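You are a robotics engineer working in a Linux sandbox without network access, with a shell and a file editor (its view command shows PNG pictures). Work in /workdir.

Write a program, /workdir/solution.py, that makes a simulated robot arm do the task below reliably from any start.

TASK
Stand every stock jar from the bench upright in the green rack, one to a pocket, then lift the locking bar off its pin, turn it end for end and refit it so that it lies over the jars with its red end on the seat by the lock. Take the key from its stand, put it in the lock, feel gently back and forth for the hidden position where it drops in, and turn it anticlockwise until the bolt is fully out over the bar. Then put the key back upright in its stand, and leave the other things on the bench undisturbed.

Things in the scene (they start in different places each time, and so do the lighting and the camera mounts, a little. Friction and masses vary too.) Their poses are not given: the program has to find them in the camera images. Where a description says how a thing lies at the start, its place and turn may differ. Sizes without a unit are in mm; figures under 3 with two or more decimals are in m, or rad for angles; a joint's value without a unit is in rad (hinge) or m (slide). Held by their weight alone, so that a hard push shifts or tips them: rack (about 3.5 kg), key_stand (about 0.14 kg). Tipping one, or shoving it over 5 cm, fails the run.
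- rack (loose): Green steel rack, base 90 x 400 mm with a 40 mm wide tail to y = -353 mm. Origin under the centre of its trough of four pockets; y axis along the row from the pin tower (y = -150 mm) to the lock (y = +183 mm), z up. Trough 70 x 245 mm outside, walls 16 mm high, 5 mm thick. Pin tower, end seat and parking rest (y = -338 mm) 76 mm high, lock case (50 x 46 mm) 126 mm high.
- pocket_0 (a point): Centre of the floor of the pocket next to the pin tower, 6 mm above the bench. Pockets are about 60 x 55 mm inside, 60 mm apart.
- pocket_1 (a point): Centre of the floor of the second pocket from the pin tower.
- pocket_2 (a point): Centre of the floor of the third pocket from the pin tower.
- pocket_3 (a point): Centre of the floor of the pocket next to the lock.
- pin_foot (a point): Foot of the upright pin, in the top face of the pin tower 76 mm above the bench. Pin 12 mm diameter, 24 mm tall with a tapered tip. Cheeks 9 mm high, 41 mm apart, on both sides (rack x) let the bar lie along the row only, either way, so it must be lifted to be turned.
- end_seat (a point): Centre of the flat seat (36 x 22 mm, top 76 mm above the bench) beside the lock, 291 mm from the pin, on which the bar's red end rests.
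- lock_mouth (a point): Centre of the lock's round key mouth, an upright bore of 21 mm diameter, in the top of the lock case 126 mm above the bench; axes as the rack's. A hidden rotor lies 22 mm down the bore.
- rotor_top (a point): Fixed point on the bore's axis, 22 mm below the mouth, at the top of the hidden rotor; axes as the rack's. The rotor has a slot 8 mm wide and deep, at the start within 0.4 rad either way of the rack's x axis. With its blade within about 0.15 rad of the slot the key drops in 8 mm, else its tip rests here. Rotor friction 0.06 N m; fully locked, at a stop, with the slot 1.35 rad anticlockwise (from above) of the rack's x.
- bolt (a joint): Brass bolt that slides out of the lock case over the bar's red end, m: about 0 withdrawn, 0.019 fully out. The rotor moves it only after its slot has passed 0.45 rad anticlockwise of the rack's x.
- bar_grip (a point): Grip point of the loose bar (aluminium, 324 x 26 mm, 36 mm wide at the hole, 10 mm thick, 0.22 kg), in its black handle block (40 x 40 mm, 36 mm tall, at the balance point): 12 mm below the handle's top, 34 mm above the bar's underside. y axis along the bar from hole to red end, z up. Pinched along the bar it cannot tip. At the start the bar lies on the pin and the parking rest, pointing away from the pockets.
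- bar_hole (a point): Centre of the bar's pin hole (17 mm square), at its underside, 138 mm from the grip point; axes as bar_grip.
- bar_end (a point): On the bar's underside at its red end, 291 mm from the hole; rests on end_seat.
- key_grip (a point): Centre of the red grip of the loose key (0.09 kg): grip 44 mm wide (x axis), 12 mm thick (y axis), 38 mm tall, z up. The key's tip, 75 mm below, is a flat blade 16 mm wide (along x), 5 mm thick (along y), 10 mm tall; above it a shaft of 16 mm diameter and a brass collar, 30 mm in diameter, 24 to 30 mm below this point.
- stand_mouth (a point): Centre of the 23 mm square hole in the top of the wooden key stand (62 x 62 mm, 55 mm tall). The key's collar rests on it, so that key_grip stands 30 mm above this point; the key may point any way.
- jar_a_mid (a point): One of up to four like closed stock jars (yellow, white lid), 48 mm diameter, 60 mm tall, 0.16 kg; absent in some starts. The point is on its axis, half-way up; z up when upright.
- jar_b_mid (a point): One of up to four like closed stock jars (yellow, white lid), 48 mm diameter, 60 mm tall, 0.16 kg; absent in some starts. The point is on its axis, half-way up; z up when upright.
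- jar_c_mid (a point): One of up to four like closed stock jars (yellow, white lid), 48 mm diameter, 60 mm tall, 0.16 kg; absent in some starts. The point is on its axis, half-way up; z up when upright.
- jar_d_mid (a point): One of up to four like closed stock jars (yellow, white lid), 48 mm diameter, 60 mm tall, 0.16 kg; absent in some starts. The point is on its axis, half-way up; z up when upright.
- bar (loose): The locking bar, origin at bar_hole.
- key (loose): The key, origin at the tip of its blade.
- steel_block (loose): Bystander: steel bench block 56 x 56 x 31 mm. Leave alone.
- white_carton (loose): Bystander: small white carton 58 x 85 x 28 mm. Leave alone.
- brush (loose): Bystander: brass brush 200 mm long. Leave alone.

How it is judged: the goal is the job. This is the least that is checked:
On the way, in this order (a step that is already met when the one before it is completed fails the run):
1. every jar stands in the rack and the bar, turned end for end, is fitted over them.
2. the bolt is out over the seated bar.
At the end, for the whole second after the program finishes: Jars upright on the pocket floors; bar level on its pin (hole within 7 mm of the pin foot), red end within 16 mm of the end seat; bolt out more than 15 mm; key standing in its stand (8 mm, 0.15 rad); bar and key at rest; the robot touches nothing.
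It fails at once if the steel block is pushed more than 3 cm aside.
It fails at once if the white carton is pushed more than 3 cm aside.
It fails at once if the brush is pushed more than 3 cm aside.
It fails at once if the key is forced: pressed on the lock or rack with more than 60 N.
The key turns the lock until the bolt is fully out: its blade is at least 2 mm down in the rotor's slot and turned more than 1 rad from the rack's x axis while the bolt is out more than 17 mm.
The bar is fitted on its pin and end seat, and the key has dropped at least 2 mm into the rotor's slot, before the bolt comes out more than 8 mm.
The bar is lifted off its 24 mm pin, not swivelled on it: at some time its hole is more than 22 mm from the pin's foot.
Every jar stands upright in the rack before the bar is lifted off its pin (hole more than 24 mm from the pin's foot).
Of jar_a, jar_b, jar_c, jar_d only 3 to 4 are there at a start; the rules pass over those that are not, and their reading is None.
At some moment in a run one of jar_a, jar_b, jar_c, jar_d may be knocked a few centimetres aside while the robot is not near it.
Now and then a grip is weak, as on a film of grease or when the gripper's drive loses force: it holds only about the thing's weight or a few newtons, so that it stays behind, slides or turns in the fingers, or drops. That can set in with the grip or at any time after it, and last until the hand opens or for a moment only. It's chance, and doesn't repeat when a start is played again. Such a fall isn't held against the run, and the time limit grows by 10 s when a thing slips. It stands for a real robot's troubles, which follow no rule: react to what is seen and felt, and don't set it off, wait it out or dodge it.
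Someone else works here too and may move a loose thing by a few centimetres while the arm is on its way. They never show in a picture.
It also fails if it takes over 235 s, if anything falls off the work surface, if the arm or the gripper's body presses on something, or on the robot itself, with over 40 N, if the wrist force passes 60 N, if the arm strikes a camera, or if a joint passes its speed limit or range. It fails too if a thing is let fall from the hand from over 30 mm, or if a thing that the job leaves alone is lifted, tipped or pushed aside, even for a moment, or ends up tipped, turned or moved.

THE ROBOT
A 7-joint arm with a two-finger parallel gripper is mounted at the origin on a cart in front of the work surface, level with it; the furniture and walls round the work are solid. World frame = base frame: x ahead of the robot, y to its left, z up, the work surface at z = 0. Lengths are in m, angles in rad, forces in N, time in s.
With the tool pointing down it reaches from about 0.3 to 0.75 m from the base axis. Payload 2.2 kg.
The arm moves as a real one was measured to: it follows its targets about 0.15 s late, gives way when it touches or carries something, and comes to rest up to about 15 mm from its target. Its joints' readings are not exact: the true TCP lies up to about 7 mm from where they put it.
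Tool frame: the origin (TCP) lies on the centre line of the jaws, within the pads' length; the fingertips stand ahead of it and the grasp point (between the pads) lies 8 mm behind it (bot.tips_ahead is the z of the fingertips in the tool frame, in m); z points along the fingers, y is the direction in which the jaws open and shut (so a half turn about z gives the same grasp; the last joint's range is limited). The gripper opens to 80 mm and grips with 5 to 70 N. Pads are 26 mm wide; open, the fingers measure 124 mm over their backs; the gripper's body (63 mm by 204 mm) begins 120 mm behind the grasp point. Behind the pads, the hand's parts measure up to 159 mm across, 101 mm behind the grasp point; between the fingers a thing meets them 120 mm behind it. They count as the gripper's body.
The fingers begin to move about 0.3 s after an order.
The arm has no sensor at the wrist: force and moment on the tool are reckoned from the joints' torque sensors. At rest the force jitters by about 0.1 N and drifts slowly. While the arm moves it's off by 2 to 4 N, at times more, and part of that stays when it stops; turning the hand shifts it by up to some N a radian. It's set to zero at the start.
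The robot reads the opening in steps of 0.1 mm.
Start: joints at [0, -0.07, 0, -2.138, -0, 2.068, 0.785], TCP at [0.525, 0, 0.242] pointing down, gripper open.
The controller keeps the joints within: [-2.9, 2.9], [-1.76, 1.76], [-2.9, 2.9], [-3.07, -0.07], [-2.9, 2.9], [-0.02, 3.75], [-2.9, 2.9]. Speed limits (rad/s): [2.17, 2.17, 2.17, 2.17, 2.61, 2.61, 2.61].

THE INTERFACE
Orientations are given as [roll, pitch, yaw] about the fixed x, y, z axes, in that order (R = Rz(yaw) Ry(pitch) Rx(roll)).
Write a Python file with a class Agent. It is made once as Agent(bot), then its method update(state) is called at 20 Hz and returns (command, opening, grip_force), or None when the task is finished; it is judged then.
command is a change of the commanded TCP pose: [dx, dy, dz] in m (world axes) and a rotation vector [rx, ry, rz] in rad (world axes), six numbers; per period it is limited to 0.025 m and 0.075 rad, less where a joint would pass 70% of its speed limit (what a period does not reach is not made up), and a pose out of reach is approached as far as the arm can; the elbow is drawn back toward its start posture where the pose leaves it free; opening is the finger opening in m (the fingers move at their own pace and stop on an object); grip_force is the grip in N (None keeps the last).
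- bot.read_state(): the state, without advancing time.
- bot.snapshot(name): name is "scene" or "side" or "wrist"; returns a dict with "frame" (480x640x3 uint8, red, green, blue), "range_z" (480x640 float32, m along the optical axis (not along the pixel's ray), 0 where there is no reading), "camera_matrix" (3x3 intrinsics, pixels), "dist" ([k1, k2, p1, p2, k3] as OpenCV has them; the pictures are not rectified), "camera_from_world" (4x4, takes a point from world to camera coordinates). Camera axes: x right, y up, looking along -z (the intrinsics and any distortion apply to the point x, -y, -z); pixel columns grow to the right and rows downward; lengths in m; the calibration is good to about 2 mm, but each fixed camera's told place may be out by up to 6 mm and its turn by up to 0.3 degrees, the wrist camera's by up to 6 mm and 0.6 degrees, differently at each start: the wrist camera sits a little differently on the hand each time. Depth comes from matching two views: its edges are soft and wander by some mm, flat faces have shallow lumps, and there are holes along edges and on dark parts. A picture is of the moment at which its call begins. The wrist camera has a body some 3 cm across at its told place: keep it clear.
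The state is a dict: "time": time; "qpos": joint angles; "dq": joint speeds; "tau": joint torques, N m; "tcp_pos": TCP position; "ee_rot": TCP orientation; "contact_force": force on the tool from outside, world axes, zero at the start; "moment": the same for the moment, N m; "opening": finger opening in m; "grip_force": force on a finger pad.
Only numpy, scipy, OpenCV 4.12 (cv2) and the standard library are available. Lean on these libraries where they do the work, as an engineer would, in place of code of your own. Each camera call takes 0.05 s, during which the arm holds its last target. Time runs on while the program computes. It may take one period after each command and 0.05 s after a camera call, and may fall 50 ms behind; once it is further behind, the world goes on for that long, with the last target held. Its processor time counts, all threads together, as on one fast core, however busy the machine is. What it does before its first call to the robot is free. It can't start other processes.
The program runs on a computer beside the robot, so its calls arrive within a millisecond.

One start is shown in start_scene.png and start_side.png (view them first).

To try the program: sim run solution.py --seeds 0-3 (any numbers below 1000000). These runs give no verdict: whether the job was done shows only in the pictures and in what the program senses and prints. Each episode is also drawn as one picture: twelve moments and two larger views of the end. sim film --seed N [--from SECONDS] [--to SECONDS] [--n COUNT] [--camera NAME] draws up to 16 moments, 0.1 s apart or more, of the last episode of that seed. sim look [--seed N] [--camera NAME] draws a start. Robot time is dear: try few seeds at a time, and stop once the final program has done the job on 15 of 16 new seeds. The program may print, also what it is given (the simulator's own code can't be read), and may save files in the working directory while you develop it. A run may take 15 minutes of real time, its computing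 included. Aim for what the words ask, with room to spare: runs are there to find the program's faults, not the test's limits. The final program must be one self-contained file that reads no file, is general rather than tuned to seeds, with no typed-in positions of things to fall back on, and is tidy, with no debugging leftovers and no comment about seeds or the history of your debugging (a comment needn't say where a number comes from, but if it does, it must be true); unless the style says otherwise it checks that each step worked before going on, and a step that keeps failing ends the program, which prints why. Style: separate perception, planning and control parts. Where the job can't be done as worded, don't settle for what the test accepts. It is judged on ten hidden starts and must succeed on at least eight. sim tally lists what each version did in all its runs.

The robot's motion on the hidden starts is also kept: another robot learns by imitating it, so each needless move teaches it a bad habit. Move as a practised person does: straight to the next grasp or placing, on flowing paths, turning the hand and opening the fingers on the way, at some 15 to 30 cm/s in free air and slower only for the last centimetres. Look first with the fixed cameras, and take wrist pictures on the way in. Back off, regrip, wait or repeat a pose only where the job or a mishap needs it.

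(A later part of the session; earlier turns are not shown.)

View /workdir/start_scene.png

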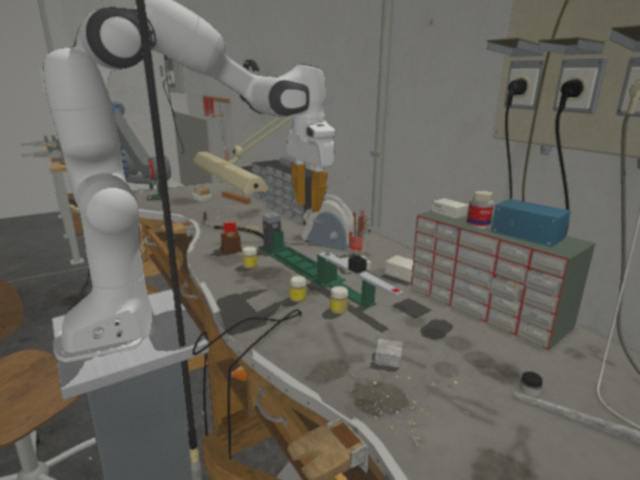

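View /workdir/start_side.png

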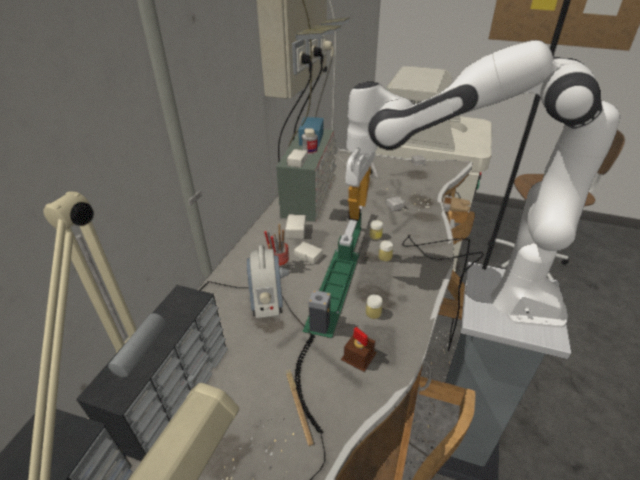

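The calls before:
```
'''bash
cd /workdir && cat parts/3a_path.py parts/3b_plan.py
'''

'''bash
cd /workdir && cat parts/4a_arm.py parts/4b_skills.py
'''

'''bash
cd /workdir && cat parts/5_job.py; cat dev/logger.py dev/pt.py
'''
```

```text
# =============================================================================
# PLANNING
# =============================================================================

PERIOD = 0.05
SPEED, LIFT_SPEED, ACCELERATION = 0.27, 0.18, 0.65       # of the hand in free air
TURN_SPEED, TURN_ACCELERATION = 1.25, 3.0


class Stroke:
    """One smooth displacement of the stance, which may bow sideways on its way."""

    def __init__(self, delta, start, speed=SPEED, turn_speed=TURN_SPEED, bow=(0.0, 0.0)):
        self.delta, self.start, self.bow = np.array(delta, float), start, np.array(bow)
        length = np.hypot(norm(self.delta[:3]), 2.3 * norm(self.bow))
        angle = norm(self.delta[3:] * [2, 2, 1])        # tilting swings the whole wrist
        cruise = max(length / speed, angle / turn_speed, 1e-3)
        effort = max(length / ACCELERATION, angle / TURN_ACCELERATION)
        cruise = max(cruise, np.sqrt(effort), 0.12)
        self.ramp = np.clip(effort / cruise, 0.12, cruise)
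        self.duration = cruise + self.ramp

    @property
    def end(self):
        return self.start + self.duration

    def progress(self, time):
        """Share of the stroke done: steady speed between two raised-cosine ramps."""
        def ramped(t):
            inside = np.clip(t, 0.0, self.ramp)
            eased = (inside - self.ramp / np.pi * np.sin(np.pi * inside / self.ramp)) / 2
            return eased + np.maximum(t - self.ramp, 0.0)
        cruise = self.duration - self.ramp
        return (ramped(time - self.start) - ramped(time - self.start - cruise)) / cruise

    def at(self, time):
        share = np.asarray(self.progress(time))[..., None]
        offset = share * self.delta
        offset[..., :2] += 4 * share * (1 - share) * self.bow
        return offset


class Path:
    """The reference stance as a sum of strokes; overlapping strokes blend smoothly."""

    def __init__(self, stance):
        self.origin, self.strokes = np.array(stance, float), []

    @property
    def goal(self):
        return self.origin + sum(stroke.delta for stroke in self.strokes)

    @property
    def end(self):
        return max((stroke.end for stroke in self.strokes), default=0.0)

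    def at(self, time):
        return self.origin + sum(stroke.at(time) for stroke in self.strokes)

    def add(self, *strokes):
        self.strokes += strokes

    def forget(self, time):
        """Fold the strokes that ended before this time into the origin."""
        self.origin = self.origin + sum(s.delta for s in self.strokes if s.end < time)
        self.strokes = [s for s in self.strokes if s.end >= time]

    def halt(self, time, ramp=0.25):
        """Drop the rest of the path and brake from its present velocity."""
        here = self.at(time)
        brake = Stroke((here - self.at(time - 0.01)) / 0.01 * ramp, time - ramp)
        brake.ramp, brake.duration = ramp, 2 * ramp
        self.origin, self.strokes = here - brake.delta / 2, [brake]


# ---- clearances and paths ---------------------------------------------------

HEADROOM = 0.010        # kept between the hand, or its load, and what it passes over


def hand_points(opening):
    """Points on the fingers, the gripper's body, the camera and the wrist, in the tool frame."""
    fingers = [(x, side * (opening / 2 + share * (0.006 + 0.3 * (TIPS - z))), z)
               for x in (-PAD_HALF, 0, PAD_HALF) for side in (-1, 1) for share in (0, 0.5, 1)
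               for z in (TIPS, -0.005, -0.025, -0.05, -0.075, -0.1)]
    body = [(x, y, z) for x in (-0.032, 0.032) for y in np.linspace(-0.102, 0.102, 9) for z in (-0.11, -0.15, -0.19)]
    camera = [(x, y, z) for x in (0.055, 0.1) for y in (-0.022, 0, 0.022) for z in (-0.15, -0.195)]
    wrist = [(radius * np.cos(angle), radius * np.sin(angle), z) for angle in np.arange(8) * np.pi / 4
             for radius, z in ((0.06, -0.21), (0.08, -0.25), (0.12, -0.29), (0.13, -0.34))]
    return np.array(fingers + body + camera + wrist)


def lowest_height(stance, body, obstacles):
    """The TCP height at which these tool-frame points would just touch something."""
    points = apply(stance_pose(stance), body)
    return stance[2] + np.max(obstacles.at(points) - points[:, 2])


def reachable(stance):
    """Whether the arm can take this stance with room in every joint."""
    joints, target = START_JOINTS.copy(), stance_pose(stance)
    joints[0] = np.arctan2(stance[1], stance[0])
    joints[6] += joints[0] - stance[5]
    free = [0, 1, 3, 4, 5, 6]       # the controller draws the third joint back to zero
    for _ in range(12):
        pose, jacobian, _ = kinematics(joints)
        miss = twist_between(pose, target)
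        if norm(miss) < 0.002:
            return bool(np.all((joints > JOINT_LOW + 0.12) & (joints < JOINT_HIGH - 0.12)))
        step = np.linalg.lstsq(jacobian[:, free], miss, rcond=0.01)[0]
        joints[free] += step / max(1.0, norm(step) / 0.6)
    return False


Hop = namedtuple("Hop", "strokes arrival")


def plan_hop(start, goal, time, entry, body, obstacles):
    """Overlapping strokes up, across and down that carry the body clear of the obstacles.

    The hand comes straight down over the last `entry` of height; arrival is when that begins.
    """
    shares = np.linspace(0, 1, 25)
    shares = shares ** 2 * (3 - 2 * shares)
    delta = (goal - start) * [1, 1, 0, 1, 1, 1]
    length = norm(delta[:2])
    sweep = length + 0.06 * norm(delta[3:])
    if sweep < 0.006:
        stroke = Stroke(goal - start, time, LIFT_SPEED)
        return Hop([stroke], max(time, stroke.end - entry / LIFT_SPEED))
    moving = (shares * sweep > 0.002) & ((1 - shares) * sweep > 0.002)
    options = []
    for bend in (0.0, 0.15, -0.15, 0.3, -0.3) if length > 0.08 else (0.0,):
        bow = bend * np.array([-delta[1], delta[0]])
        stances = start + shares[:, None] * delta
        stances[:, :2] += (4 * shares * (1 - shares))[:, None] * bow
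        floor = np.array([lowest_height(stance, body, obstacles) + HEADROOM for stance in stances])
        floor = np.max([floor, np.r_[floor[1:], 0], np.r_[0, floor[:-1]]], 0)
        floor[shares > 0.5] = np.maximum(floor[shares > 0.5], goal[2] + entry)
        floor[~moving] = -1.0
        radius = np.hypot(stances[:, 0], stances[:, 1])
        if bend == 0 or 0.33 < radius.min() and radius.max() < 0.74:
            options.append((floor.max() + 0.12 * abs(bend), bow, floor))
            if floor.max() <= max(start[2], goal[2] + entry, floor[moving][[0, -1]].max()):
                break
    _, bow, floor = min(options, key=lambda option: option[0])
    cruise = max(start[2], max(floor.max(), goal[2] + entry) + min(0.1 * length, 0.015))

    up, across = Stroke(rise(cruise - start[2]), time, LIFT_SPEED), Stroke(delta, time, bow=bow)
    down = Stroke(rise(goal[2] - cruise), time, LIFT_SPEED)

    def clear(*vertical):
        times = np.arange(across.start, across.end, 0.025)
        heights = start[2] + sum(stroke.at(times)[:, 2] for stroke in vertical)
        return np.all(heights >= floor[np.searchsorted(shares, across.progress(times) - 1e-9).clip(0, 24)] - 1e-4)

    while not clear(up) and across.start < up.end:
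        across.start += PERIOD
    down.start = max(time if cruise == start[2] else up.end - up.ramp, across.end - down.duration)
    while not clear(up, down) and down.start < across.end:
        down.start += PERIOD
    times = np.arange(down.start, down.end + PERIOD, 0.025)
    low = cruise + down.at(times)[:, 2] < goal[2] + entry + 1e-3
    return Hop([up, across, down], max(across.end, times[low.argmax()]))


# ---- grasps and placings ----------------------------------------------------

Grasp = namedtuple("Grasp", "stance jaws width opening")     # jaws: their axis in the thing's frame


def hand_stance(pose):
    """The stance for a TCP pose, with the yaw that keeps the last joint nearest its middle."""
    return pose_stance(pose, np.arctan2(pose[1, 3], pose[0, 3]) + START_JOINTS[6])


def choose_grasp(thing, yaw, obstacles):
    """The clearest grasp, as near this yaw as may be and from the thing's top if it stands."""
    kind, rotation = thing.kind, thing.pose[:3, :3]
    if lean_of(thing.pose) < 0.06:
        rotation = turn(turn_between(rotation[:, 2], UP)) @ rotation
    if kind is JAR_KIND:
        level = np.cross(UP, rotation[:, 2]) if lean_of(thing.pose) > 0.5 else turn(UP * yaw)[:, 1]
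        first = unit(rotation.T @ level * [1, 1, 0])
        pinches = [(turn(UP * step * np.pi / 12) @ first, 1) for step in range(24)]
    else:
        pinches = [(side * np.eye(3)[axis], axis) for axis in kind.jaws for side in (-1, 1)]
    slants = (0.0,) if lean_of(thing.pose) < 0.45 else (0.0, 0.45, -0.45, 0.75, -0.75, 0.95, -0.95, 1.2, -1.2)
    options = []
    for jaws, axis in pinches:
        width = 2 * kind.shape.parts[0].half[axis]
        opening = min(width + 0.026, 0.08)
        body = hand_points(opening)
        for slant in slants:
            approach = turn(jaws * slant) @ -UP
            axes = rotation @ np.c_[np.cross(jaws, approach), jaws, approach]
            if axes[2, 2] > -np.cos(1.2) or abs(axes[2, 1]) > 0.65:
                continue
            stance = hand_stance(make_pose(thing.pose[:3, 3] + kind.reach * axes[:, 2], axes))
            overlap = max(lowest_height(stance, body, obstacles) + 0.002 - stance[2], 0.0)
            stance[2] += min(overlap, 0.015)
            cost = (150 * overlap + 0.2 * abs(stance[5] - yaw) + slant ** 2 + stance[3:5] @ stance[3:5]
                    + 2 * abs(axes[2, 1]) + 1.5 * (axis != kind.jaws[0]))
            options.append((cost, Grasp(stance, jaws, width, opening)))
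    for _, grasp in sorted(options, key=lambda option: option[0])[:20]:
        if reachable(grasp.stance):
            return grasp
    raise Mishap(f"the {kind.name} lies so that the hand cannot take it")


def placing_stance(target, held):
    """The stance that brings a thing, held at this pose in the tool frame, to a target pose."""
    return hand_stance(target @ inverse(held))


def choose_placing(targets, held, opening, load_points, start, obstacles):
    """Of these poses for the load, the one that is clear for it and the hand, and nearest."""
    body, options = np.vstack([hand_points(opening), load_points]), []
    for target in targets:
        stance = placing_stance(target, held)
        overlap = max(lowest_height(stance, body, obstacles) - stance[2], 0.0)
        options.append((150 * overlap + norm((stance - start) * [3, 3, 0, 0.3, 0.3, 0.2]), target, stance))
    for _, target, stance in sorted(options, key=lambda option: option[0])[:60]:
        if reachable(stance) and reachable(stance + rise(0.1)):
            return target
    raise Mishap("there is no place within reach to put the load")


def bench_poses(kind):
    """Poses in which a thing could stand on the bench, well within the arm's reach."""
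    return [upright([radius * np.cos(bearing), radius * np.sin(bearing), -kind.shape.low[2]], yaw)
            for radius in (0.40, 0.45, 0.50, 0.55) for bearing in np.linspace(-0.6, 0.6, 11)
            for yaw in np.arange(8) * np.pi / 4]


def viewing_stance(place, height, yaw):
    """A stance from which the wrist camera sees a place in the clear upper half of its picture."""
    position = place * [1, 1, 0] - 0.03 * turn(UP * yaw)[:, 0]
    position *= np.clip(norm(position), 0.36, 0.68) / norm(position)
    return hand_stance(make_pose(position + UP * height, turn(UP * yaw) @ DOWN))


def across_row(rack):
    """The yaw at which the jaws open across the row, clear of the neighbouring pockets."""
    return np.pi / 2 + wrap(yaw_of(rack), np.pi)


def jar_order(scene):
    """Each loose jar with its pocket: short carries, working from the lock toward the bar."""
    jars = scene.loose_jars
    pockets = sorted(set(range(len(POCKETS))) - {jar.pocket for jar in scene.jars})
    along = np.array([apply(inverse(scene.rack), jar.pose[:3, 3])[1] for jar in jars])
    pairs = zip(*linear_sum_assignment((along[:, None] - POCKETS[pockets, 1]) ** 2))
    return {jars[index]: pockets[chosen] for index, chosen in sorted(pairs, key=lambda pair: -along[pair[0]])}
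```

```text
# =============================================================================
# CONTROL
# =============================================================================

class Arm:
    """Makes the true TCP follow a Path in spite of the arm's lag, inertia and friction.

    The arm behaves like springs and dampers, at the joints and at the flange, that pull it
    to the commanded pose. The command is offset so that they supply the torque the path needs.
    """

    LAG = 0.125
    GAIN, DAMPING_GAIN, INTEGRAL_GAIN, STICK_GAIN = 0.18, 0.03, 3.5, 330.0
    ELBOW_RATE = 0.6                            # at which the controller draws the elbow back, 1/s
    ERROR_LIMIT = np.array([0.006, 0.006, 0.006, 0.015, 0.015, 0.015])
    JOINT_SPRING = np.diag([40.0, 30.0, 50.0, 25.0, 35.0, 25.0, 10.0])
    JOINT_DAMPER = np.diag([4.7, 6.7, 5.7, 5.4, 3.3, 2.1, 1.05])
    FLANGE_SPRING = np.diag([780.0, 780.0, 780.0, 15.0, 15.0, 15.0])
    FLANGE_DAMPER = np.diag([42.0, 42.0, 42.0, 2.0, 2.0, 2.0])
    LINK_MASS = {3: 5.0, 4: 3.0, 6: 2.7}        # lumped at these links' origins, kg
    FRICTION = np.array([0.8, 1.3, 0.7, 0.95, 0.78, 0.88, 0.47])
    HAND_WEIGHT = 3.0                           # the part that the arm does not hold up by itself

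    def __init__(self, state, calibration):
        self.calibration = calibration
        self.commanded = kinematics(START_JOINTS)[0]
        self.path = Path(pose_stance(self.commanded))
        self.integral, self.push = np.zeros(7), np.zeros(7)
        self.stiff = np.ones(6)         # per axis: 1 holds the path, 0 gives way to contact
        self.extra_lead, self.load_weight = 0.0, 0.0
        self.opening_order, self.grip_order = 0.08, 30.0
        self.sense(state)

    def sense(self, state):
        self.time, self.joints = state["time"], np.array(state["qpos"])
        self.force, self.moment = np.array(state["contact_force"]), np.array(state["moment"])
        self.opening, self.grip_force = state["opening"], state["grip_force"]
        told, self.jacobian, self.origins = kinematics(self.joints)
        self.joint_speeds = np.array(state["dq"])
        self.reading_error = self.jacobian @ self.calibration.joint_offsets
        self.pose = displaced(told, self.reading_error)
        self.stance = pose_stance(self.pose, self.path.at(self.time)[5])

    def reference(self, time):
        """Pose, velocity and acceleration of the path."""
        before, now, after = (stance_pose(self.path.at(time + dt)) for dt in (-PERIOD, 0, PERIOD))
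        arriving, leaving = twist_between(before, now), twist_between(now, after)
        return now, (arriving + leaving) / (2 * PERIOD), (leaving - arriving) / PERIOD ** 2

    def command(self):
        """The change of the commanded pose for this period."""
        self.path.forget(self.time - 0.5)
        due, due_velocity, _ = self.reference(self.time - self.LAG)
        ahead, velocity, acceleration = self.reference(self.time + self.extra_lead)
        error = np.clip(twist_between(self.pose, due), -self.ERROR_LIMIT, self.ERROR_LIMIT)
        error *= self.stiff * [1, 1, 1, 0.5, 0.5, 1]
        to_joints = np.linalg.pinv(self.jacobian)
        spring, damper, inertia = self.impedance()
        joint_error = to_joints @ error

        # A joint that the path moves needs its friction; one at rest is urged toward the path.
        elbow = (np.eye(7) - to_joints @ self.jacobian)[2] * -self.ELBOW_RATE * self.joints[2]
        wanted = np.tanh((to_joints @ velocity + elbow) / 0.018)
        self.push += wanted * np.abs(wanted) - wanted ** 2 * self.push
        self.push = np.clip(self.push + self.STICK_GAIN * PERIOD * joint_error, -0.9, 0.9)
        # The integral learns from the joints that move, so that a stuck joint does not wind it up.
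        moving = np.tanh(np.abs(self.joint_speeds) / 0.005) ** 2
        calm = 1 / (1 + (norm(velocity[:3]) / 0.07) ** 2 + (norm(velocity[3:]) / 0.4) ** 2)
        self.integral += self.INTEGRAL_GAIN * PERIOD * calm * moving * (spring @ joint_error)
        self.integral = np.clip(self.integral, -3 * self.FRICTION, 3 * self.FRICTION)

        torque = (inertia @ to_joints @ acceleration + damper @ to_joints @ velocity + self.integral
                  + self.FRICTION * self.push + self.jacobian[2] * (self.HAND_WEIGHT + self.load_weight))
        offset = (self.jacobian @ np.linalg.solve(spring, torque) - self.reading_error + self.GAIN * error
                  + self.DAMPING_GAIN * (due_velocity - self.jacobian @ self.joint_speeds) * self.stiff)

        step = twist_between(self.commanded, displaced(ahead, offset))
        step /= max(1.0, norm(step[:3]) / 0.0245, norm(step[3:]) / 0.074,
                    np.max(np.abs(to_joints @ step) / (0.65 * JOINT_SPEED * PERIOD)))
        self.commanded = displaced(self.commanded, step)
        return step

    def impedance(self):
        """Stiffness, damping and inertia in joint space."""
        axes, inertia = self.jacobian[3:].T, 0.12 * np.eye(7)
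        levers = {link: np.cross(axes, self.origins[link] - self.origins) for link in self.LINK_MASS}
        for link, mass in self.LINK_MASS.items():
            levers[link][link:] = 0
            inertia += mass * levers[link] @ levers[link].T
        flange = np.vstack([levers[6].T, axes.T])
        return (self.JOINT_SPRING + flange.T @ self.FLANGE_SPRING @ flange,
                self.JOINT_DAMPER + flange.T @ self.FLANGE_DAMPER @ flange, inertia)


class Load:
    """The thing in the hand: its pose in the tool frame, and the axis on which it is pinched."""

    def __init__(self, thing, grasp, hand_pose, width):
        self.thing, self.kind, self.width = thing, thing.kind, width
        held = inverse(hand_pose) @ thing.pose
        if self.kind is JAR_KIND:
            held = held @ upright(np.zeros(3), np.arctan2(grasp.jaws[0], -grasp.jaws[1]))
        self.axis = 1 if self.kind is JAR_KIND else int(np.abs(grasp.jaws).argmax())
        if self.kind is KEY_KIND and held[1, self.axis] > 0:
            held = held @ upright(np.zeros(3), np.pi)
        # The jaws centre the thing and square it to the pads.
        squared = turn(turn_between(held[:3, self.axis], np.array([0.0, np.sign(held[1, self.axis]), 0.0])))
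        self.held = make_pose(held[:3, 3] * [1, 0, 1], squared @ held[:3, :3])

    @property
    def is_square(self):
        """Whether it is held in the usual way, from its top."""
        return self.axis == self.kind.jaws[0] and self.held[2, 2] < -np.cos(0.25)

    def points(self):
        return apply(self.held, self.kind.shape.sparse_skin)

    def measure(self, view):
        """Measure how it lies in the fingers, in which it may have slid or turned."""
        def fit(slide, swivel, reaches):
            doubt = np.array([slide, slide, slide, 0.002, 0.002, 0.002])
            doubt[[self.axis, 3 + self.axis]] = 0.0005, swivel
            return good_fit(view, self.kind.shape, expected, doubt, reaches)

        expected = view.hand @ self.held
        found = fit(0.004, 0.008, (0.005, 0.002))
        if found is None or norm((found.pose - expected)[:3, 3]) > 0.0025:
            found = fit(0.02, 0.4, WIDE_REACHES)
        if found:
            self.held = inverse(view.hand) @ found.pose
        return found is not None


class Hand:
    """Guarded moves. Each is a generator that yields once for every control period."""

    def __init__(self, bot, arm, cameras, scene):
        self.bot, self.arm, self.cameras, self.scene = bot, arm, cameras, scene
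        self.load = None
        self.recent_force = deque([0.0], maxlen=6)
        self.last_blow = -np.inf

    def watch(self):
        """Called every period: raises Mishap if the load is lost or the hand strikes something."""
        arm = self.arm
        self.recent_force.append(arm.force[2])
        if self.load and arm.opening < self.load.width - 0.006:
            thing = self.let_go(0.074)
            thing.lost = True
            raise Mishap(f"the {thing.kind.name} slipped out of the fingers")
        if (abs(arm.force[2]) > 22 or norm(arm.force) > 34) and arm.time > self.last_blow + 1.5:
            self.last_blow = arm.time
            arm.path = Path(arm.stance)
            raise Mishap(f"the hand met a force of {norm(arm.force):.0f} N")

    def wait(self, duration, until=lambda: False):
        end = self.arm.time + duration
        while self.arm.time < end - 1e-6:
            if until():
                return True
            yield
        return until()

    def wait_for_path(self, early=0.0):
        yield from self.wait(self.arm.path.end - early - self.arm.time)

    def look(self):
        """A wrist picture. The target leads beforehand, as it is held during the exposure."""
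        self.arm.extra_lead = PERIOD / 2
        yield
        self.arm.extra_lead = 0.0
        view = self.cameras.wrist()
        self.arm.sense(self.bot.read_state())
        return view

    def survey(self, names=Cameras.FIXED):
        views = [self.cameras.fixed(name) for name in names]
        self.arm.sense(self.bot.read_state())
        return views

    def move(self, delta, early=0.0, **limits):
        """Add a stroke that begins as the path ends, or a little before."""
        path = self.arm.path
        stroke = Stroke(delta, max(self.arm.time, path.end - early), **limits)
        path.add(stroke)
        return stroke

    def stop_here(self):
        """End the path at the hand's present height, so that it presses no further."""
        arm = self.arm
        stance = arm.path.at(arm.time - arm.LAG)
        stance[2] = arm.stance[2]
        arm.path = Path(stance)

    def hop(self, goal, entry=0.0):
        """Start a hop to a stance; returns the time at which its straight way down begins."""
        arm = self.arm
        body = hand_points(self.load.width if self.load else arm.opening_order)
        if self.load:
            body = np.vstack([body, self.load.points()])
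        hop = plan_hop(arm.path.goal, goal, arm.time, entry, body, self.scene.obstacles())
        arm.path.add(*hop.strokes)
        return hop.arrival

    def travel(self, goal, entry, aim, leads):
        """Hop to a stance, correcting it from wrist pictures taken these times before arrival.

        aim(view) gives the stance anew, or None if the picture does not show enough. Returns,
        with the path still running, once the last picture has borne the stance out.
        """
        arm = self.arm
        for _ in range(5):
            arrival = self.hop(goal, entry)
            for lead in leads:
                if lead != leads[-1] and arrival - lead < arm.time:
                    continue
                yield from self.wait(arrival - lead - PERIOD - arm.time)
                seen = aim((yield from self.look()))
                if seen is not None:
                    goal, shift = seen, seen - arm.path.goal
                    if max(norm(shift[:3]), 0.04 * norm(shift[3:])) > 0.003 + 0.02 * lead:
                        break
                    arm.path.add(Stroke(shift, arm.time, speed=0.04, turn_speed=0.8))
            else:
                if seen is not None:
                    return
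            arm.path.halt(arm.time)
            if seen is None:
                self.hop(goal + rise(entry + 0.03))
                yield from self.wait_for_path()
                goal = aim((yield from self.look()))
                if goal is None:
                    raise Mishap("the wrist camera does not show what the hand is going for")
        raise Mishap("what the hand is going for keeps moving")

    def take(self, thing, grasp):
        """Close the fingers as the hand comes down about a thing, and check the grip."""
        arm, kind, rest = self.arm, thing.kind, np.median(self.recent_force)
        for early in (0.35, 0.0):
            if (yield from self.wait(arm.path.end - early - arm.time, lambda: arm.force[2] > rest + 10)):
                self.stop_here()
                self.move(rise(0.03))
                raise Mishap(f"a finger came down on something at the {kind.name}")
            arm.opening_order, arm.grip_order = 0.0, kind.force
        firm = yield from self.wait(0.8, lambda: arm.grip_force > 0.6 * kind.force and arm.opening < grasp.width + 0.003)
        if not firm or arm.opening < grasp.width - 0.007:
            arm.opening_order = grasp.opening
            raise Mishap(f"no firm grip on the {kind.name} ({arm.opening * 1000:.0f} mm, {arm.grip_force:.0f} N)")
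        self.load = Load(thing, grasp, arm.pose, arm.opening)
        thing.in_hand, thing.pocket, arm.load_weight = True, None, kind.weight

    def lower(self, depth, speed, limit):
        """Go on down slowly once the hand is in line. Returns how far short a contact stopped it."""
        arm = self.arm
        yield from self.wait_for_path(early=0.2)
        yield from self.wait(0.8, lambda: norm((arm.stance - arm.path.at(arm.time - arm.LAG))[:2]) < 0.0018)
        bottom, rest = arm.path.goal[2] - depth, np.median(self.recent_force)
        stroke = Stroke(rise(-depth - 0.002), arm.time, speed=speed)
        arm.path.add(stroke)
        yield from self.wait(0.2)
        yield from self.wait(stroke.end + 0.1 - arm.time, lambda: min(list(self.recent_force)[-2:]) > rest + limit)
        self.stop_here()
        return arm.stance[2] - bottom

    def let_go(self, opening=None):
        """Order the fingers open; the load is taken to stay where it is."""
        load, self.load, arm = self.load, None, self.arm
        arm.opening_order, arm.load_weight = opening or min(load.width + 0.028, 0.08), 0.0
        load.thing.pose, load.thing.in_hand = arm.pose @ load.held, False
        return load.thing

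    def wait_until_open(self, short=0.02):
        arm = self.arm
        if not (yield from self.wait(1.6, lambda: arm.opening > arm.opening_order - short)):
            raise Mishap("the fingers do not open")

    def press(self, force, rest):
        """One period of pressing down with a set force."""
        self.arm.path.origin[2] -= PERIOD * np.clip(0.004 * (force - (self.arm.force[2] - rest)), -0.02, 0.02)
        yield
```

```text
# =============================================================================
# JOB
# =============================================================================

class Job:
    """The steps of the job. Each is a generator, and raises Mishap if it did not work."""

    TRIES = 8
    # Offsets for successive tries at an entry that caught.
    NUDGES = 0.002 * np.array([(0, 0, 0), (0, 0, 0), (1, 0, 0), (-1, 0, 0), (0, 1, 0), (0, -1, 0)])

    def __init__(self, hand):
        self.hand, self.arm, self.scene = hand, hand.arm, hand.scene
        self.slot_angle = 0.0       # where the lock's slot is thought to be, from the rack's x axis
        self.locked = False
        self.stops_felt = self.catches = 0
        self.pocket = None

    def run(self):
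        """Do whatever step is due; after a mishap, look again and go on from how things are."""
        failures, troubled, stage = Counter(), False, "starting"
        while True:
            try:
                if troubled:
                    troubled = False
                    yield from self.take_stock()
                stage, step = self.next_step()
                if step is None:
                    break
                yield from step()
            except Mishap as mishap:
                print(f"{self.arm.time:.1f} s, {stage}: {mishap}")
                failures[stage] += 1
                troubled = True
                if failures[stage] == self.TRIES:
                    raise GiveUp(f"{stage} failed {self.TRIES} times; the last time: {mishap}")
        self.hand.move(rise(0.05), speed=LIFT_SPEED)
        yield from self.hand.wait_for_path(early=-0.2)

    def next_step(self):
        scene, load = self.scene, self.hand.load
        if scene.loose_jars and (load is None or load.kind is JAR_KIND):
            stage = f"racking jar {len(scene.jars) - len(scene.loose_jars) + 1}"
            return stage, self.fetch_jar if not load else self.place_jar if load.is_square else self.stand_on_bench
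        if not scene.bar_is_fitted:
            return "turning the bar", self.fetch_bar if not load else self.fit_bar if load.is_square else self.stand_on_bench
        if not self.locked:
            return "locking", self.fetch_key if not load else self.work_lock if load.is_square else self.return_key
        if not scene.key_is_in_stand:
            return "returning the key", self.return_key if load else self.fetch_key
        return "done", None

    def take_stock(self):
        """After a mishap: come to rest, ease off any contact and look at the bench again."""
        hand, arm, scene = self.hand, self.arm, self.scene
        arm.stiff[:], arm.extra_lead = 1.0, 0.0
        if arm.path.goal[2] < arm.stance[2] + 0.02 or norm((arm.path.goal - arm.stance)[:2]) > 0.005:
            arm.path.halt(arm.time)
        if hand.load:
            hand.move(rise(0.012))
        else:
            arm.opening_order = max(arm.opening_order, arm.opening + 0.02 * (arm.opening_order == 0))
            yield from hand.wait_until_open(short=0.004)
        yield from hand.wait_for_path()
        views = hand.survey()
        rack = find_rack(views)
        if rack is not None and norm(twist_between(rack, scene.rack) * [1, 1, 0, 0, 0, 0.2]) > 0.008:
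            scene.move_rack(rack)
        if not hand.load and not scene.bar_is_fitted:
            scene.count_jars(views)

    # ---- taking and putting down --------------------------------------------

    def look_for(self, thing):
        """Find a lost thing with the wrist camera: from here, or else from above."""
        hand, scene = self.hand, self.scene
        if scene.find((yield from hand.look()), thing, 0.1):
            return
        yaw, place = self.arm.path.goal[5], thing.pose[:3, 3]
        for height, aside in ((0.2, (0, 0)), (0.26, (-0.07, 0.07)), (0.26, (0.05, -0.07))):
            hand.hop(viewing_stance(place + [*aside, 0], height, np.clip(yaw, -0.5, 2.0)))
            yield from hand.wait_for_path()
            view = yield from hand.look()
            scene.check_racked_jars(view)
            if scene.find(view, thing, 0.1) or scene.find(view, thing, 0.3):
                return
        raise Mishap(f"the {thing.kind.name} is not to be seen")

    def fetch(self, thing, yaw, also_see=lambda view: None):
        """Take a thing, the hand as near this yaw as the room about it allows."""
        hand, scene = self.hand, self.scene
        if thing.lost:
            return (yield from self.look_for(thing))
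        grasp = None

        def stance():
            nonlocal grasp
            grasp = choose_grasp(thing, yaw if grasp is None else grasp.stance[5], scene.obstacles(without=thing))
            self.arm.opening_order = grasp.opening
            return grasp.stance

        def aim(view):
            also_see(view)
            return stance() if scene.see(view, thing) else None

        try:
            yield from hand.travel(stance(), thing.kind.entry, aim, leads=(0.6, 0.2))
            if thing.pocket is None:
                yield from hand.take(thing, grasp)
            else:
                self.arm.path.halt(self.arm.time)
        except Mishap:
            thing.lost = True
            raise

    def bring(self, target, see_target, entry, leads):
        """Carry the load to the pose target() gives, seeing on the way both it and where it goes."""
        hand = self.hand
        nudge = np.r_[self.NUDGES[self.catches % len(self.NUDGES)], 0, 0, 0]
        was_square = hand.load.is_square

        def stance():
            return placing_stance(target(), hand.load.held) + nudge

        def aim(view):
            seen = see_target(view) & hand.load.measure(view)
            if was_square and not hand.load.is_square:
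                raise Mishap(f"the {hand.load.kind.name} has turned in the fingers")
            return stance() if seen else None

        yield from hand.travel(stance(), entry, aim, leads)

    def seat(self, depth, speed, limit, allowed, trouble):
        """Lower the load; it must not be stopped more than `allowed` short."""
        if (yield from self.hand.lower(depth, speed, limit)) > allowed:
            self.catches += 1
            raise Mishap(trouble)
        self.catches = 0

    def check_placed(self, thing):
        """Once the fingers are off it, measure how a thing has come to rest."""
        yield from self.hand.wait_until_open()
        view = yield from self.hand.look()
        fit = good_fit(view, thing.kind.shape, thing.pose, np.array([0.005, 0.005, 0.005, 0.05, 0.05, 0.05]))
        thing.lost = not self.scene.accept(thing, fit)
        return view

    def stand_on_bench(self):
        """Stand a load that is held askew on a free spot, to be taken again from its top."""
        hand, load, hover = self.hand, self.hand.load, 0.012
        target = choose_placing([displaced(pose, rise(0.003)) for pose in bench_poses(load.kind)], load.held,
                                load.width + 0.028, load.points(), self.arm.stance, self.scene.obstacles(margin=0.04))
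        yield from self.bring(lambda: displaced(target, rise(hover - 0.003)), lambda view: True, 0.02, leads=(0.7, 0.25))
        yield from self.seat(hover, 0.04, 4.0, 0.008, f"the {load.kind.name} did not come down to the bench")
        yield from self.check_placed(hand.let_go())

    # ---- jars ---------------------------------------------------------------

    def fetch_jar(self):
        order = jar_order(self.scene)
        jar = min(order, key=lambda jar: (not jar.lost, lean_of(jar.pose) < 0.06))
        self.pocket = order[jar]
        yield from self.fetch(jar, across_row(self.scene.rack))

    def place_jar(self):
        hand, scene, hover = self.hand, self.scene, WALL_HEIGHT + 0.007

        def target():
            return upright(apply(scene.rack, POCKETS[self.pocket]) + UP * (JAR_HALF + hover), across_row(scene.rack))

        def see_pocket(view):
            scene.check_racked_jars(view)
            return scene.see_rack(view)

        yield from self.bring(target, see_pocket, 0.015, leads=(0.9, 0.35))
        yield from self.seat(hover, 0.05, 4.0, 0.005, "the jar caught on the pocket's wall")
        jar = hand.let_go()
        jar.pocket = self.pocket
        scene.count_jars(hand.survey())
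        jar.pocket = None
        yield from self.check_placed(jar)
        if jar.pocket is None:
            raise Mishap("the jar does not stand on the pocket's floor")

    # ---- bar ----------------------------------------------------------------

    def fetch_bar(self):
        scene = self.scene

        def see_row(view):
            scene.see_rack(view)
            scene.check_racked_jars(view)
            if scene.loose_jars:
                raise Mishap("a jar has come out of its pocket")

        yield from self.fetch(scene.bar, yaw_of(scene.rack), see_row)

    def fit_bar(self):
        scene, hover = self.scene, PIN_HEIGHT + 0.007
        yield from self.bring(lambda: displaced(scene.rack @ BAR_FITTED, rise(hover)), scene.see_rack, 0.02,
                              leads=(0.7, 0.2))
        yield from self.seat(hover, 0.05, 7.0, 0.004, "the bar caught on its way down the pin")
        yield from self.check_placed(self.hand.let_go())
        if not scene.bar_is_fitted:
            raise Mishap("the bar does not lie on its pin and seat")

    # ---- key ----------------------------------------------------------------

    def fetch_key(self):
        scene = self.scene
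        in_lock = scene.depth_in_lock(scene.key.pose) > 0
        yaw = yaw_of(scene.rack) + (LOCKED_ANGLE / 2 if in_lock else np.pi / 2)
        yield from self.fetch(scene.key, yaw, scene.see_stand)

    def key_depth(self):
        return self.scene.depth_in_lock(self.arm.pose @ self.hand.load.held)

    def key_angle(self):
        return wrap(self.arm.stance[5] - yaw_of(self.scene.rack))

    def key_at_lock(self, angle, height=0.0):
        """The key's pose with its tip this high over the mouth, at an angle from the rack's x axis."""
        return self.scene.rack @ upright(LOCK_MOUTH - KEY_TIP + UP * height, angle)

    def start_key_turn(self, angle, speed, early=0.0):
        """Turn the key about its own axis to this angle."""
        goal = placing_stance(self.key_at_lock(angle), self.hand.load.held)
        return self.hand.move((goal - self.arm.path.goal) * [1, 1, 0, 1, 1, 1], early, turn_speed=speed)

    def work_lock(self):
        hand, hover = self.hand, 0.007
        if self.key_depth() < ROTOR_DEPTH - 0.004:
            yield from self.bring(lambda: self.key_at_lock(self.slot_angle, hover), self.scene.see_rack, 0.005,
                                  leads=(0.7, 0.2))
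            rest = np.median(hand.recent_force)
            yield from self.seat(hover + ROTOR_DEPTH + SLOT_DEPTH, 0.035, 3.5, SLOT_DEPTH + 0.004,
                                 "the key caught on the lock's mouth")
        else:
            rest = np.median(hand.recent_force) - KEY_KIND.weight
        self.arm.stiff[2] = 0.0
        try:
            yield from self.feel_for_slot(rest)
            yield from self.turn_key(rest)
        except Mishap:
            if hand.load:           # the lock holds the key, so it can be gripped afresh
                self.arm.path = Path(self.arm.stance)
                hand.let_go().lost = True
            raise

    def feel_for_slot(self, rest):
        """Rock the key to and fro under a light pressure until it drops in."""
        hand, arm = self.hand, self.arm

        def dropped():
            return self.key_depth() > ROTOR_DEPTH + 0.0035

        for swing in np.array([-0.9, 0.9, -1.5, 1.5]) * SLOT_RANGE:
            if not dropped():
                stroke = self.start_key_turn(self.slot_angle + swing, 0.55)
                while arm.time < stroke.end + arm.LAG and not dropped():
                    yield from hand.press(4.0, rest)
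                arm.path.halt(arm.time, 0.15)
            if dropped():           # unless it has only slid up between the fingers
                hand.load.measure((yield from hand.look()))
                if dropped():
                    return
        self.slot_angle = (self.slot_angle + 2 * SLOT_RANGE) % (6 * SLOT_RANGE) if self.slot_angle < 1 else 0.0
        raise Mishap("the key does not drop into the slot")

    def turn_key(self, rest):
        """Turn anticlockwise, slowly at the last, until the stop is felt; then see that the bolt is out."""
        hand, arm, stop = self.hand, self.arm, LOCKED_ANGLE + BLADE_PLAY
        moments, free = deque([arm.moment[2]], maxlen=12), None
        self.start_key_turn(stop - 0.1, 1.0, early=0.15)
        stroke = self.start_key_turn(stop + 0.35, 0.35, early=0.2)
        while True:
            self.slot_angle = np.clip(self.key_angle() - BLADE_PLAY, -SLOT_RANGE, LOCKED_ANGLE)
            if self.key_angle() < stop - 0.08 or free is None:
                moments.append(arm.moment[2])
                free = np.median(moments)
            else:
                arm.stiff[5] = 0.0
                if arm.moment[2] < free - 0.2 and self.key_angle() > stop - 0.03:
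                    break
            if arm.moment[2] < free - 0.6:
                raise Mishap("the key jams before the bolt is out")
            if arm.time > stroke.end + arm.LAG:
                raise Mishap("the key turned without meeting the stop")
            yield from hand.press(3.0, rest)
        arm.path, arm.stiff[:] = Path(arm.stance), 1.0
        self.start_key_turn(LOCKED_ANGLE + BLADE_PLAY / 2, 1.0)        # ease the blade off the slot's wall
        self.stops_felt += 1
        yield from hand.wait_for_path(early=0.35)
        self.locked = bolt_shows(hand.survey(["scene"])[0], self.scene.rack) or self.stops_felt > 1
        if not self.locked:
            raise Mishap("the bolt is not seen to be out")

    def return_key(self):
        hand, scene, load, hover = self.hand, self.scene, self.hand.load, 0.008
        depth = hover - KEY_TIP[2] - KEY_OVER_STAND
        yaws = yaw_of(stance_pose(self.arm.path.goal) @ load.held) + np.arange(16) * np.pi / 8
        seated = [upright(scene.stand[:3, 3] + UP * KEY_OVER_STAND, yaw) for yaw in yaws]
        yaw = yaw_of(choose_placing(seated, load.held, load.width + 0.028, np.zeros((0, 3)), self.arm.path.goal,
                                    scene.obstacles()))
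        yield from self.bring(lambda: upright(scene.stand[:3, 3] + UP * hover - KEY_TIP, yaw), scene.see_stand, 0.01,
                              leads=(0.7, 0.3))
        yield from self.seat(depth, 0.065, 4.0, 0.005, "the key caught on the stand")
        scene.see_stand((yield from self.check_placed(hand.let_go())))
        if not scene.key_is_in_stand:
            raise Mishap("the key does not stand in its stand")


class Agent:
    TIME_LIMIT = 230.0

    def __init__(self, bot):
        state, calibration = bot.read_state(), Calibration()
        self.bot, self.arm, self.cameras = bot, Arm(state, calibration), Cameras(bot, calibration)
        self.hand = None
        self.steps = self.work()

    def work(self):
        scene = Scene(self.cameras, self.arm.joints)
        self.arm.sense(self.bot.read_state())
        self.arm.path = Path(self.arm.stance)
        self.hand = Hand(self.bot, self.arm, self.cameras, scene)
        yield from Job(self.hand).run()

    def advance(self):
        if self.arm.time > self.TIME_LIMIT:
            raise GiveUp("the time is up")
        try:
            if self.hand:
                self.hand.watch()
        except Mishap as mishap:
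            self.steps.throw(mishap)
        else:
            next(self.steps)

    def update(self, state):
        self.arm.sense(state)
        try:
            self.advance()
        except StopIteration:
            print(f"{self.arm.time:.1f} s: the job is done")
            return None
        except (GiveUp, Mishap) as reason:
            print(f"{self.arm.time:.1f} s: giving up: {reason}")
            return None
        return self.arm.command(), self.arm.opening_order, self.arm.grip_order


# ---- development logging ----
import pickle as _pk, time as _tm, traceback as _tb, os as _os
_FITS=[]; _fit=fit_shape
_NAMES={id(RACK):'RACK',id(JAR):'JAR',id(BAR):'BAR',id(KEY):'KEY',id(STAND):'STAND'}
_SHOTS=[]
def fit_shape(view,shape,*a,**k):
    f=_fit(view,shape,*a,**k); _FITS.append((len(_SHOTS)-1,_NAMES.get(id(shape),'?'),a[0],None if f is None else tuple(f),view.pose,view.hand)); return f
class _Bot:
    def __init__(s,b): s.b=b
    def read_state(s): return s.b.read_state()
    def snapshot(s,n):
        st=s.b.read_state(); d=s.b.snapshot(n); _SHOTS.append(dict(d,state=st,name=n)); return d
_Agent=Agent
class Agent(_Agent):
    def __init__(s,bot): super().__init__(_Bot(bot)); s.log=[]
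    def where(s):
        g=s.steps; n=[]
        while g is not None and hasattr(g,'gi_code'): n.append(g.gi_code.co_name); g=g.gi_yieldfrom
        return '/'.join(n[3:])
    def update(s,st):
        t=_tm.process_time(); a=s.arm; ref=a.path.at(st['time']-a.LAG)
        try: r=super().update(st)
        except Exception: _tb.print_exc(); print(_tb.format_exc()); r=None
        p,J,_=kinematics(st['qpos']); here=pose_stance(displaced(p,J@a.calibration.joint_offsets),ref[5])
        s.log.append(dict(st,ref=ref,here=here,cmd=np.zeros(6) if r is None else r[0],cpu=_tm.process_time()-t,where=s.where(),order=a.opening_order))
        if r is None or st['time']>_TMAX:
            k=int(_SHOTS[0]['camera_from_world'][0,3]*1e6)%100000
            fn='/workdir/data/run_%d.pkl'%k; _pk.dump((s.log,len(_SHOTS),_FITS),open(fn,'wb')); print(fn)
            for i in range(0,len(_SHOTS),20): _pk.dump([dict(d,range_z=(np.minimum(d['range_z'],3)*2e4+.5).astype(np.uint16)) for d in _SHOTS[i:i+20]],open(fn+'.%d'%(i//20),'wb'))
            return None
        return r
_TMAX=170
import time,glob
from util import *
for f in ['0_head','1_shapes']+[x[6:-3] for x in sorted(glob.glob('parts/2*.py'))]: exec(open(f'parts/{f}.py').read())
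np.set_printoptions(suppress=True,linewidth=170,precision=2)
class Bot:
    def read_state(s): return s.state
    def snapshot(s,n): return s.d[n]
    def load(s,shot): s.state=shot['state']; s.d={shot['name']:shot}
def overlay(view,items,im=None):
    im=view.rgb[...,::-1].copy() if im is None else im
    k=im.shape[1]//640
    for shape,pose in items:
        tc=inverse(view.pose)@pose
        for c,kind,rim,out in outline_samples(shape,tc):
            off,seen,sharp=view.edge_offsets(tc,rim,out,.002,c,kind)
            for u,s,h in zip(view.lens.pixels(apply(tc,rim)),seen,sharp): cv2.circle(im,(int((u[0]+.5)*k),int((u[1]+.5)*k)),1,(255,255,0) if s and h else (255,0,0) if s else (255,0,255),-1)
    return im
def big(view,k): return cv2.resize(view.rgb[...,::-1],None,fx=k,fy=k,interpolation=cv2.INTER_CUBIC)
def show(name,f):
    if f is None: print('  ',name,None); return
    print('  ',name,f.pose[:3,3]*1000,'yaw %.1f lean %.1f sup %.2f stray %.3f'%(yaw_of(f.pose)*1000,lean_of(f.pose)*1000,f.support,f.stray),f.spread*1000)
```

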